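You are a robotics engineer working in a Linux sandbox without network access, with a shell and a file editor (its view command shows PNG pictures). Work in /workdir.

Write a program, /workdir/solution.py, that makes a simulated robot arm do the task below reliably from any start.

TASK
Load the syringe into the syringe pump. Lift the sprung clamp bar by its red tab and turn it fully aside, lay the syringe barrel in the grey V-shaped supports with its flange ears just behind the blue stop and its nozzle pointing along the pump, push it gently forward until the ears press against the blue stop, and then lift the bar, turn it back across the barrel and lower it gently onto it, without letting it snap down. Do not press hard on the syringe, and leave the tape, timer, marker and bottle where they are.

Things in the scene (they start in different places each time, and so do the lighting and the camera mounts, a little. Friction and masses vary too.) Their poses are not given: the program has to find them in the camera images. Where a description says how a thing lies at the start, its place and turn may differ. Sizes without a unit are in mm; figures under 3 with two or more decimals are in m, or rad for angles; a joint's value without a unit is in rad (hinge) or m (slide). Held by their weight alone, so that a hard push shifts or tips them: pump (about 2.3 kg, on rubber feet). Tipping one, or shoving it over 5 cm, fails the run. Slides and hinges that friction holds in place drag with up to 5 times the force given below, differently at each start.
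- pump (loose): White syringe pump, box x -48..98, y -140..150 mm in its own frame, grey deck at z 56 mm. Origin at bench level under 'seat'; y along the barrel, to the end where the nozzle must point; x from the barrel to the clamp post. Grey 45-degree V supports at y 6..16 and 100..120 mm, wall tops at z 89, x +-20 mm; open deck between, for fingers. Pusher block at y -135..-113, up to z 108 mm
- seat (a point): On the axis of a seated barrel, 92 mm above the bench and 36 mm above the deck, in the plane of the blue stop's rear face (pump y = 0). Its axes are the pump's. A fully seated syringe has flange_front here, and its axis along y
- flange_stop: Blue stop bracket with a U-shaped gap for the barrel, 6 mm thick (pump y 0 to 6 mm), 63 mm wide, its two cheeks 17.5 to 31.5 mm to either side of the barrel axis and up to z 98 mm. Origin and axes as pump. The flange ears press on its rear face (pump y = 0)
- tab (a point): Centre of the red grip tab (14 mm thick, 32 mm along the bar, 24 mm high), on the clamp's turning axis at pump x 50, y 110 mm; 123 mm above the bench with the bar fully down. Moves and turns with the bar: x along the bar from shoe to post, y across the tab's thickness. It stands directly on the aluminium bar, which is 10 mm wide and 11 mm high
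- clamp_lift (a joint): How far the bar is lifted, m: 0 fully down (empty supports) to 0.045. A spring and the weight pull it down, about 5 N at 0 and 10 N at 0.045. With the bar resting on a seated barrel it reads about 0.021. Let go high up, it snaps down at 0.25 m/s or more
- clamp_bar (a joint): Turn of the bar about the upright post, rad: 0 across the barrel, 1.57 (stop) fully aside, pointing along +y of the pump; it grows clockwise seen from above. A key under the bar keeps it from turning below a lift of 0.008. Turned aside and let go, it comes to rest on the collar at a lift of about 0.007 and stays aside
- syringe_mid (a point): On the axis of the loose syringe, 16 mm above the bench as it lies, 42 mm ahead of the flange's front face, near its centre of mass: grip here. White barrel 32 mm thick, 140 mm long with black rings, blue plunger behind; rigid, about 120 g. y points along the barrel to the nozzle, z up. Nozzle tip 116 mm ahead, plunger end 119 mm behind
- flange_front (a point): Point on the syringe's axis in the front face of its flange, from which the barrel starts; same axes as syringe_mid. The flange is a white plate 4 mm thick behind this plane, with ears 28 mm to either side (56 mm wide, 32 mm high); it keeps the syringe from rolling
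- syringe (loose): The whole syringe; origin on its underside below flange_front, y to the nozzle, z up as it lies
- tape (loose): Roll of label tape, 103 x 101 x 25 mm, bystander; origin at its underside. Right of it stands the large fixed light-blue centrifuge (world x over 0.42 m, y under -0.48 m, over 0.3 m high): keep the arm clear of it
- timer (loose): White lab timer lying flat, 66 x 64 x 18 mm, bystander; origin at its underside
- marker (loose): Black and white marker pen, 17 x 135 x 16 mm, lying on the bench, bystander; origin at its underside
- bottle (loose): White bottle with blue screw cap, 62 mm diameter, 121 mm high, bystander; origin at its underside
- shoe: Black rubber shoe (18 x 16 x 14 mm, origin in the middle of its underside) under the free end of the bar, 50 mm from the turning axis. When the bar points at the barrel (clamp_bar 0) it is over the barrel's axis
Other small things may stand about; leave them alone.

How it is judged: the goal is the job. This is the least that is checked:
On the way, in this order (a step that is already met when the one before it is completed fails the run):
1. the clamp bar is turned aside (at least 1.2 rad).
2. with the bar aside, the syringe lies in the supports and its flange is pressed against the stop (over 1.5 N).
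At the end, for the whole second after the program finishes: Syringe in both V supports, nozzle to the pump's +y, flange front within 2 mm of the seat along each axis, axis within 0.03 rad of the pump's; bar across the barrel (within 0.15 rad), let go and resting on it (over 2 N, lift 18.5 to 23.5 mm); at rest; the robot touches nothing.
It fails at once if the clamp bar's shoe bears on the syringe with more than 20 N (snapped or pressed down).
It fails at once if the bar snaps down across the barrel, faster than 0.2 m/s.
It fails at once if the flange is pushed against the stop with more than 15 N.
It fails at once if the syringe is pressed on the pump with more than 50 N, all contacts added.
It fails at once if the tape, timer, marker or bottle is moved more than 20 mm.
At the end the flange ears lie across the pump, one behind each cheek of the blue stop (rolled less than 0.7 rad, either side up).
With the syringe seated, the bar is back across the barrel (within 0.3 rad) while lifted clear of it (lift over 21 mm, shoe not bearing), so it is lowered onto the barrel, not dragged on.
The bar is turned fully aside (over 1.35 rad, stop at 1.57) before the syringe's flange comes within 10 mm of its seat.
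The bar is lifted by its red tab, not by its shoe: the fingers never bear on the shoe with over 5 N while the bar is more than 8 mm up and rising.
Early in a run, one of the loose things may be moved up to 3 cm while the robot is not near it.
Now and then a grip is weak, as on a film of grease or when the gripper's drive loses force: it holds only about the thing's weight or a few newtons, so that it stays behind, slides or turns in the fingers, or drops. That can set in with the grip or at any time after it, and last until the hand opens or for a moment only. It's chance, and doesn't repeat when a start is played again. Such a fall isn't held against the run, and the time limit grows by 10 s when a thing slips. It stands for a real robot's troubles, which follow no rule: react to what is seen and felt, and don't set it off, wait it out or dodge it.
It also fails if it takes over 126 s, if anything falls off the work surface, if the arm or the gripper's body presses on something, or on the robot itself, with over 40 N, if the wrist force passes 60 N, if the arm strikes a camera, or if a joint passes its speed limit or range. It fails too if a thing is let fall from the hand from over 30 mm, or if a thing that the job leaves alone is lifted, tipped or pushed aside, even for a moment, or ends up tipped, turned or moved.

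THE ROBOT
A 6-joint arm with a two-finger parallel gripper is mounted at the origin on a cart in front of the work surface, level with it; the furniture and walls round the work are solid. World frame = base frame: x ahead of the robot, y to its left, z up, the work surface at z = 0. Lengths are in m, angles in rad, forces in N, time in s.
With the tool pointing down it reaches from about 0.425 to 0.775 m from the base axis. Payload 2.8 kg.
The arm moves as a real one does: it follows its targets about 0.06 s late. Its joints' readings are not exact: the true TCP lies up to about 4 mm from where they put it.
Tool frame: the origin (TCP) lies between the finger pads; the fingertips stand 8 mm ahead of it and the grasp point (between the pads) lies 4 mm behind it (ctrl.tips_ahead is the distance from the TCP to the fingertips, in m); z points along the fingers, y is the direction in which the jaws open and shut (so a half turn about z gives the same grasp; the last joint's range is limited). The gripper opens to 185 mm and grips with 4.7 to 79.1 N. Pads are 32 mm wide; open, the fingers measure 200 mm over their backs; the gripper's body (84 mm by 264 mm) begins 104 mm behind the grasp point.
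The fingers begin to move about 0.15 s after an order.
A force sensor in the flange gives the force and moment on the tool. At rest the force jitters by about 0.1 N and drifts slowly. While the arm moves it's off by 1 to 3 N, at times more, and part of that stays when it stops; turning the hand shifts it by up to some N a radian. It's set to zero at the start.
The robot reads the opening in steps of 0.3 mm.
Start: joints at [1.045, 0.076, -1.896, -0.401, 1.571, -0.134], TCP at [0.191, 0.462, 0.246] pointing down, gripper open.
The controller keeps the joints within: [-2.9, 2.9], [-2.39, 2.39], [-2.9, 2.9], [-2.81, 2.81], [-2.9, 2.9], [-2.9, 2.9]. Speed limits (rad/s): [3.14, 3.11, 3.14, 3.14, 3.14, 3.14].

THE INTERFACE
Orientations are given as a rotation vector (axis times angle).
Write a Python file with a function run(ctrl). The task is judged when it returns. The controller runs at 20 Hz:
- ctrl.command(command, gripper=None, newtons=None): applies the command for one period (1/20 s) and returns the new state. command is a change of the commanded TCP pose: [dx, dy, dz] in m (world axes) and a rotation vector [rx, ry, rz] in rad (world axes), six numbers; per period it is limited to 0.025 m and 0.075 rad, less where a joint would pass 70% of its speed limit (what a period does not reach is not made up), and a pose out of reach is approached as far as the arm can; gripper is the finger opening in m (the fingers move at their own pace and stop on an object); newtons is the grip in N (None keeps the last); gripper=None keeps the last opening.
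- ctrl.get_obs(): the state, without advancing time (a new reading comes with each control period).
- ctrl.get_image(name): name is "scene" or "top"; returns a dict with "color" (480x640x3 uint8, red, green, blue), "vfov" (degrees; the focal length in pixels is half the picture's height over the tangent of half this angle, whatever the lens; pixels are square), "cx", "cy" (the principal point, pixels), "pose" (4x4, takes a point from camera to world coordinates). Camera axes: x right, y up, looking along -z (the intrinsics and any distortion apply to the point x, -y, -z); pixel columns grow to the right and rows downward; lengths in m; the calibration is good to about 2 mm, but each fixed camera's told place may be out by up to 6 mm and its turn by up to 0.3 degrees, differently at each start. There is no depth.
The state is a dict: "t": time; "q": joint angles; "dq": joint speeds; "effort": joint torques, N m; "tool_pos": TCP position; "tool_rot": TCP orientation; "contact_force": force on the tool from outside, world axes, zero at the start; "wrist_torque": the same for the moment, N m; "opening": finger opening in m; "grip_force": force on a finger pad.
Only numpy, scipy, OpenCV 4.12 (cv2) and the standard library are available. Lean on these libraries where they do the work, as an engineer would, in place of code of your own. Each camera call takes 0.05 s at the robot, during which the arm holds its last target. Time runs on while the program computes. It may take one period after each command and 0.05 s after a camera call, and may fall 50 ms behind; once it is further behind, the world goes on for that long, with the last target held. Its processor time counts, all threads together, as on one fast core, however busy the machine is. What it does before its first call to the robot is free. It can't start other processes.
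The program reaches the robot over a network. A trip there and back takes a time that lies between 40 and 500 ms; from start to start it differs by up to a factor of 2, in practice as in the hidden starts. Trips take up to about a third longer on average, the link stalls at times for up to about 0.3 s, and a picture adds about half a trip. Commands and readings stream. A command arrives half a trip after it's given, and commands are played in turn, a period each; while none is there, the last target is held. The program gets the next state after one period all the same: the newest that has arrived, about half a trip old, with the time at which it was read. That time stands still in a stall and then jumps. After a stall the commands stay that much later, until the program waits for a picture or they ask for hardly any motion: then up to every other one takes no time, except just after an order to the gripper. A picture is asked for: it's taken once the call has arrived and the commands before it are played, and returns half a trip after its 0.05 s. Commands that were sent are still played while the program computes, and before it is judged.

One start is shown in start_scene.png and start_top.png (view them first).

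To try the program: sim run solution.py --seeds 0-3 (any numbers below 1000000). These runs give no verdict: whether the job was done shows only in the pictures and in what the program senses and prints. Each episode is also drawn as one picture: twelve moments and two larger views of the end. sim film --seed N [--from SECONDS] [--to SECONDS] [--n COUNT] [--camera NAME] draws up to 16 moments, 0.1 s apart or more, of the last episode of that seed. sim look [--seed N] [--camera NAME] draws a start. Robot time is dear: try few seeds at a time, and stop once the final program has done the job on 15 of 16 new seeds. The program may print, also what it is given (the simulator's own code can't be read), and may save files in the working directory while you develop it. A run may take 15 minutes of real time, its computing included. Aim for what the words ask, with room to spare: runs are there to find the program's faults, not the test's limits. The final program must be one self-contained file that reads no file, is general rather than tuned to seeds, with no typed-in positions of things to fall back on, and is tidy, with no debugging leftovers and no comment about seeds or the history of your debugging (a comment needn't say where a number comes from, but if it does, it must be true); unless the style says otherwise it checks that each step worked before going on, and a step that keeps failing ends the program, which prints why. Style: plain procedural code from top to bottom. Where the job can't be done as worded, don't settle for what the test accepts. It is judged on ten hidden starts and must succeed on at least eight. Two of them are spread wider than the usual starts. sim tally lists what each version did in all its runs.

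View /workdir/start_scene.png

View /workdir/start_top.png

```bash
cd /workdir; ls -la; sim --help; sim run --help; sim look --help; sim film --help; nproc; python3 -c "import cv2,scipy,numpy;print(cv2.__version__,scipy.__version__,numpy.__version__)"
```

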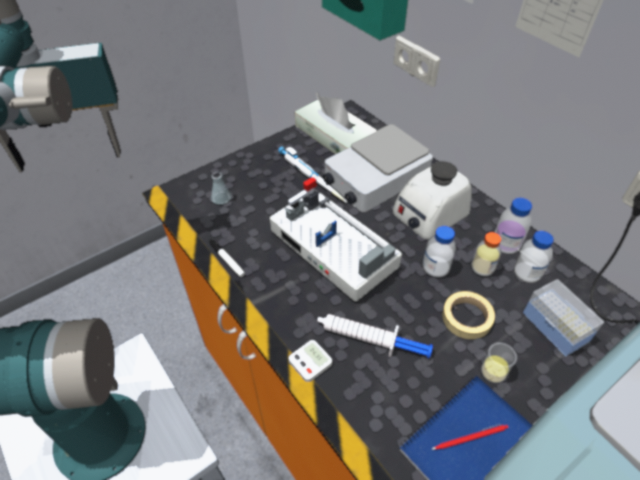

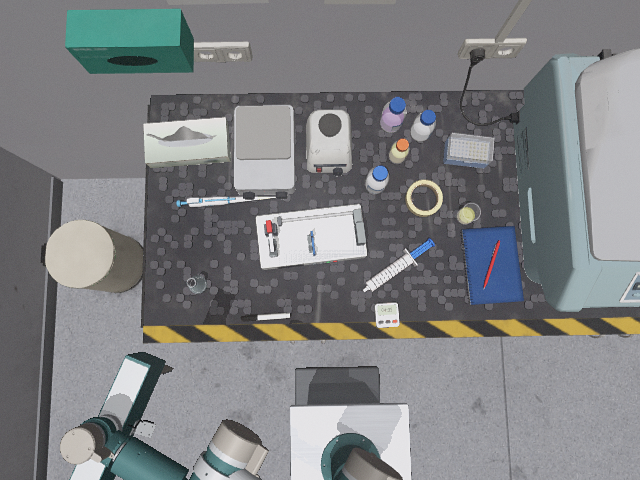

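```text
total 864
drwxr-xr-x  3 agent agent   4096 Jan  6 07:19 .
drwxr-xr-x 23 root  root    4096 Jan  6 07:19 ..
drwxr-xr-x  2 agent agent   4096 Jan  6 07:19 pics
-rw-r--r--  1 agent agent 364086 Jan  1  1970 start_scene.png
-rw-r--r--  1 agent agent 504239 Jan  1  1970 start_top.png
usage: sim [-h] {run,look,film,tally} ...

positional arguments:
  {run,look,film,tally}

options:
  -h, --help            show this help message and exit
usage: sim run [-h] [--seeds SEEDS] [--film] program

positional arguments:
  program

options:
  -h, --help     show this help message and exit
  --seeds SEEDS
  --film
usage: sim look [-h] [--seed SEED] [--camera CAMERA]

options:
  -h, --help       show this help message and exit
  --seed SEED
  --camera CAMERA
usage: sim film [-h] [--seed SEED] [--from START] [--to STOP] [--n N]
                [--camera CAMERA]

options:
  -h, --help       show this help message and exit
  --seed SEED
  --from START
  --to STOP
  --n N
  --camera CAMERA
4
4.12.0 1.16.1 2.3.5
```

```bash
cd /workdir; sim look --seed 1; sim look --seed 2 --camera top; ls pics; sim tally
cat > grab.py <<'E'
import numpy as np, pickle, time, os
def run(ctrl):
    o=ctrl.get_obs(); print(o); print([a for a in dir(ctrl) if not a.startswith('_')], ctrl.tips_ahead)
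    d={'obs':o}
    for n in ('top','scene'):
        d[n]=ctrl.get_image(n); print(n,{k:v for k,v in d[n].items() if k!='color'}, ctrl.get_obs()['t'])
    d['top2']=ctrl.get_image('top'); d['scene2']=ctrl.get_image('scene')
    os.makedirs('data',exist_ok=True)
    k=len(os.listdir('data'))
    pickle.dump(d,open('data/%d_%d.pkl'%(k,os.getpid()),'wb'))
E
time sim run grab.py --seeds 0-1; ls data
```

```text
picture: /workdir/pics/look_1.png
picture: /workdir/pics/look_2.png
look_1.png
look_2.png
no runs yet
seed 0: ran (3.62 s)
  peaks (forces smoothed over 0.04 s; joint_speed as a share of its limit): {'wrist_N': 0.02, 'joint_speed': 0.0}
  printed:
    {'t': 0.0, 'q': array([ 1.04499583,  0.07675187, -1.89645191, -0.40047673,  1.57079951,
           -0.13401039]), 'dq': array([ 1.37642008e-03, -8.29117609e-04, -2.77934975e-03, -1.13196361e-03,
           -2.36934591e-03, -9.19233915e-05]), 'effort': array([ 1.54894411e-02, -2.05814617e+01,  1.80941926e+01, -5.41773450e+00,
           -9.48121330e-04,  7.46386843e-03]), 'tool_pos': array([0.19067061, 0.4617127 , 0.24571052]), 'tool_rot': array([ 2.61064073,  1.74609111, -0.00272503]), 'contact_force': array([0., 0., 0.]), 'wrist_torque': array([-3.98621999e-05, -5.60873888e-04,  3.39278448e-04]), 'grip_force': 0.0, 'opening': 0.18450699999999998}
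    ['MotionError', 'command', 'get_image', 'get_obs', 'tips_ahead'] 0.008
    top {'vfov': 50.25249464027258, 'cx': 319.45527947043485, 'cy': 241.38263555357008, 'pose': array([[ 0.0026356 ,  0.99032205, -0.13876345,  0.39023866],
           [-0.99999446,  0.00289234,  0.00164855,  0.09428713],
           [ 0.00203395,  0.13875834,  0.99032418,  1.40023252],
           [ 0.        ,  0.        ,  0.        ,  1.        ]])} 0.3917
    scene {'vfov': 50.32870310925311, 'cx': 316.78813646587435, 'cy': 235.2224217852895, 'pose': array([[ 0.79569574,  0.45264083, -0.40247307,  0.10364966],
           [-0.60522747,  0.56802209, -0.55771912, -0.54863101],
           [-0.02383285,  0.68736248,  0.72592342,  0.89364718],
           [ 0.        ,  0.        ,  0.        ,  1.        ]])} 1.025
seed 1: ran (3.44 s)
  peaks (forces smoothed over 0.04 s; joint_speed as a share of its limit): {'wrist_N': 0.02, 'joint_speed': 0.0}
  printed:
    {'t': 0.0, 'q': array([ 1.0450006 ,  0.07675624, -1.89645857, -0.40048148,  1.57080086,
           -0.13399776]), 'dq': array([-5.41712914e-04,  5.23032378e-04, -2.37024505e-03, -9.29841463e-05,
            2.96821948e-03,  2.32831996e-03]), 'effort': array([ 1.95205715e-02, -2.06058379e+01,  1.81033930e+01, -5.41497386e+00,
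            1.95936221e-02,  1.73390355e-02]), 'tool_pos': array([0.19066743, 0.46171265, 0.24570625]), 'tool_rot': array([ 2.61064627,  1.74607998, -0.00273481]), 'contact_force': array([0., 0., 0.]), 'wrist_torque': array([0.00650085, 0.00433365, 0.00244959]), 'grip_force': 0.0, 'opening': 0.18450699999999998}
    ['MotionError', 'command', 'get_image', 'get_obs', 'tips_ahead'] 0.008
    top {'vfov': 50.25249464027258, 'cx': 319.45527947043485, 'cy': 241.38263555357008, 'pose': array([[-0.01919679,  0.99325438, -0.11435569,  0.39001489],
           [-0.99980593, -0.01856431,  0.00659333,  0.08359653],
           [ 0.00442592,  0.11446007,  0.99341799,  1.39574877],
           [ 0.        ,  0.        ,  0.        ,  1.        ]])} 0.3667
    scene {'vfov': 50.32870310925311, 'cx': 316.78813646587435, 'cy': 235.2224217852895, 'pose': array([[ 0.7986502 ,  0.43489444, -0.41596236,  0.11982076],
           [-0.60179048,  0.57431619, -0.5549857 , -0.53024617],
           [-0.00246628,  0.69356163,  0.72039307,  0.89631632],
           [ 0.        ,  0.        ,  0.        ,  1.        ]])} 0.9083
2 run
0_908.pkl
1_907.pkl

real	0m14.203s
user	0m0.061s
sys	0m0.013s
```

```bash
cd /workdir; ls pics; cat > v.py <<'E'
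import pickle,cv2,numpy as np,glob
for f in sorted(glob.glob('data/*'))[:2]:
    d=pickle.load(open(f,'rb'))
    k=f[5]
    a=d['top']['color'][160:340,200:480,::-1]
    b=d['scene']['color'][160:400,220:500,::-1]
    cv2.imwrite(f'pics/t{k}.png',cv2.resize(a,None,fx=5,fy=5,interpolation=cv2.INTER_CUBIC))
    cv2.imwrite(f'pics/s{k}.png',cv2.resize(b,None,fx=5,fy=5,interpolation=cv2.INTER_CUBIC))
    print(np.std(d['top']['color'].astype(float)-d['top2']['color']),np.std(d['scene']['color'].astype(float)-d['scene2']['color']))
E
python3 v.py
```

View /workdir/pics/look_1.png

View /workdir/pics/t0.png

View /workdir/pics/s0.png

```text
look_1.png
look_2.png
2.6554296040373475 0.796673874975391
2.6541435907419726 0.7932713869630587
```

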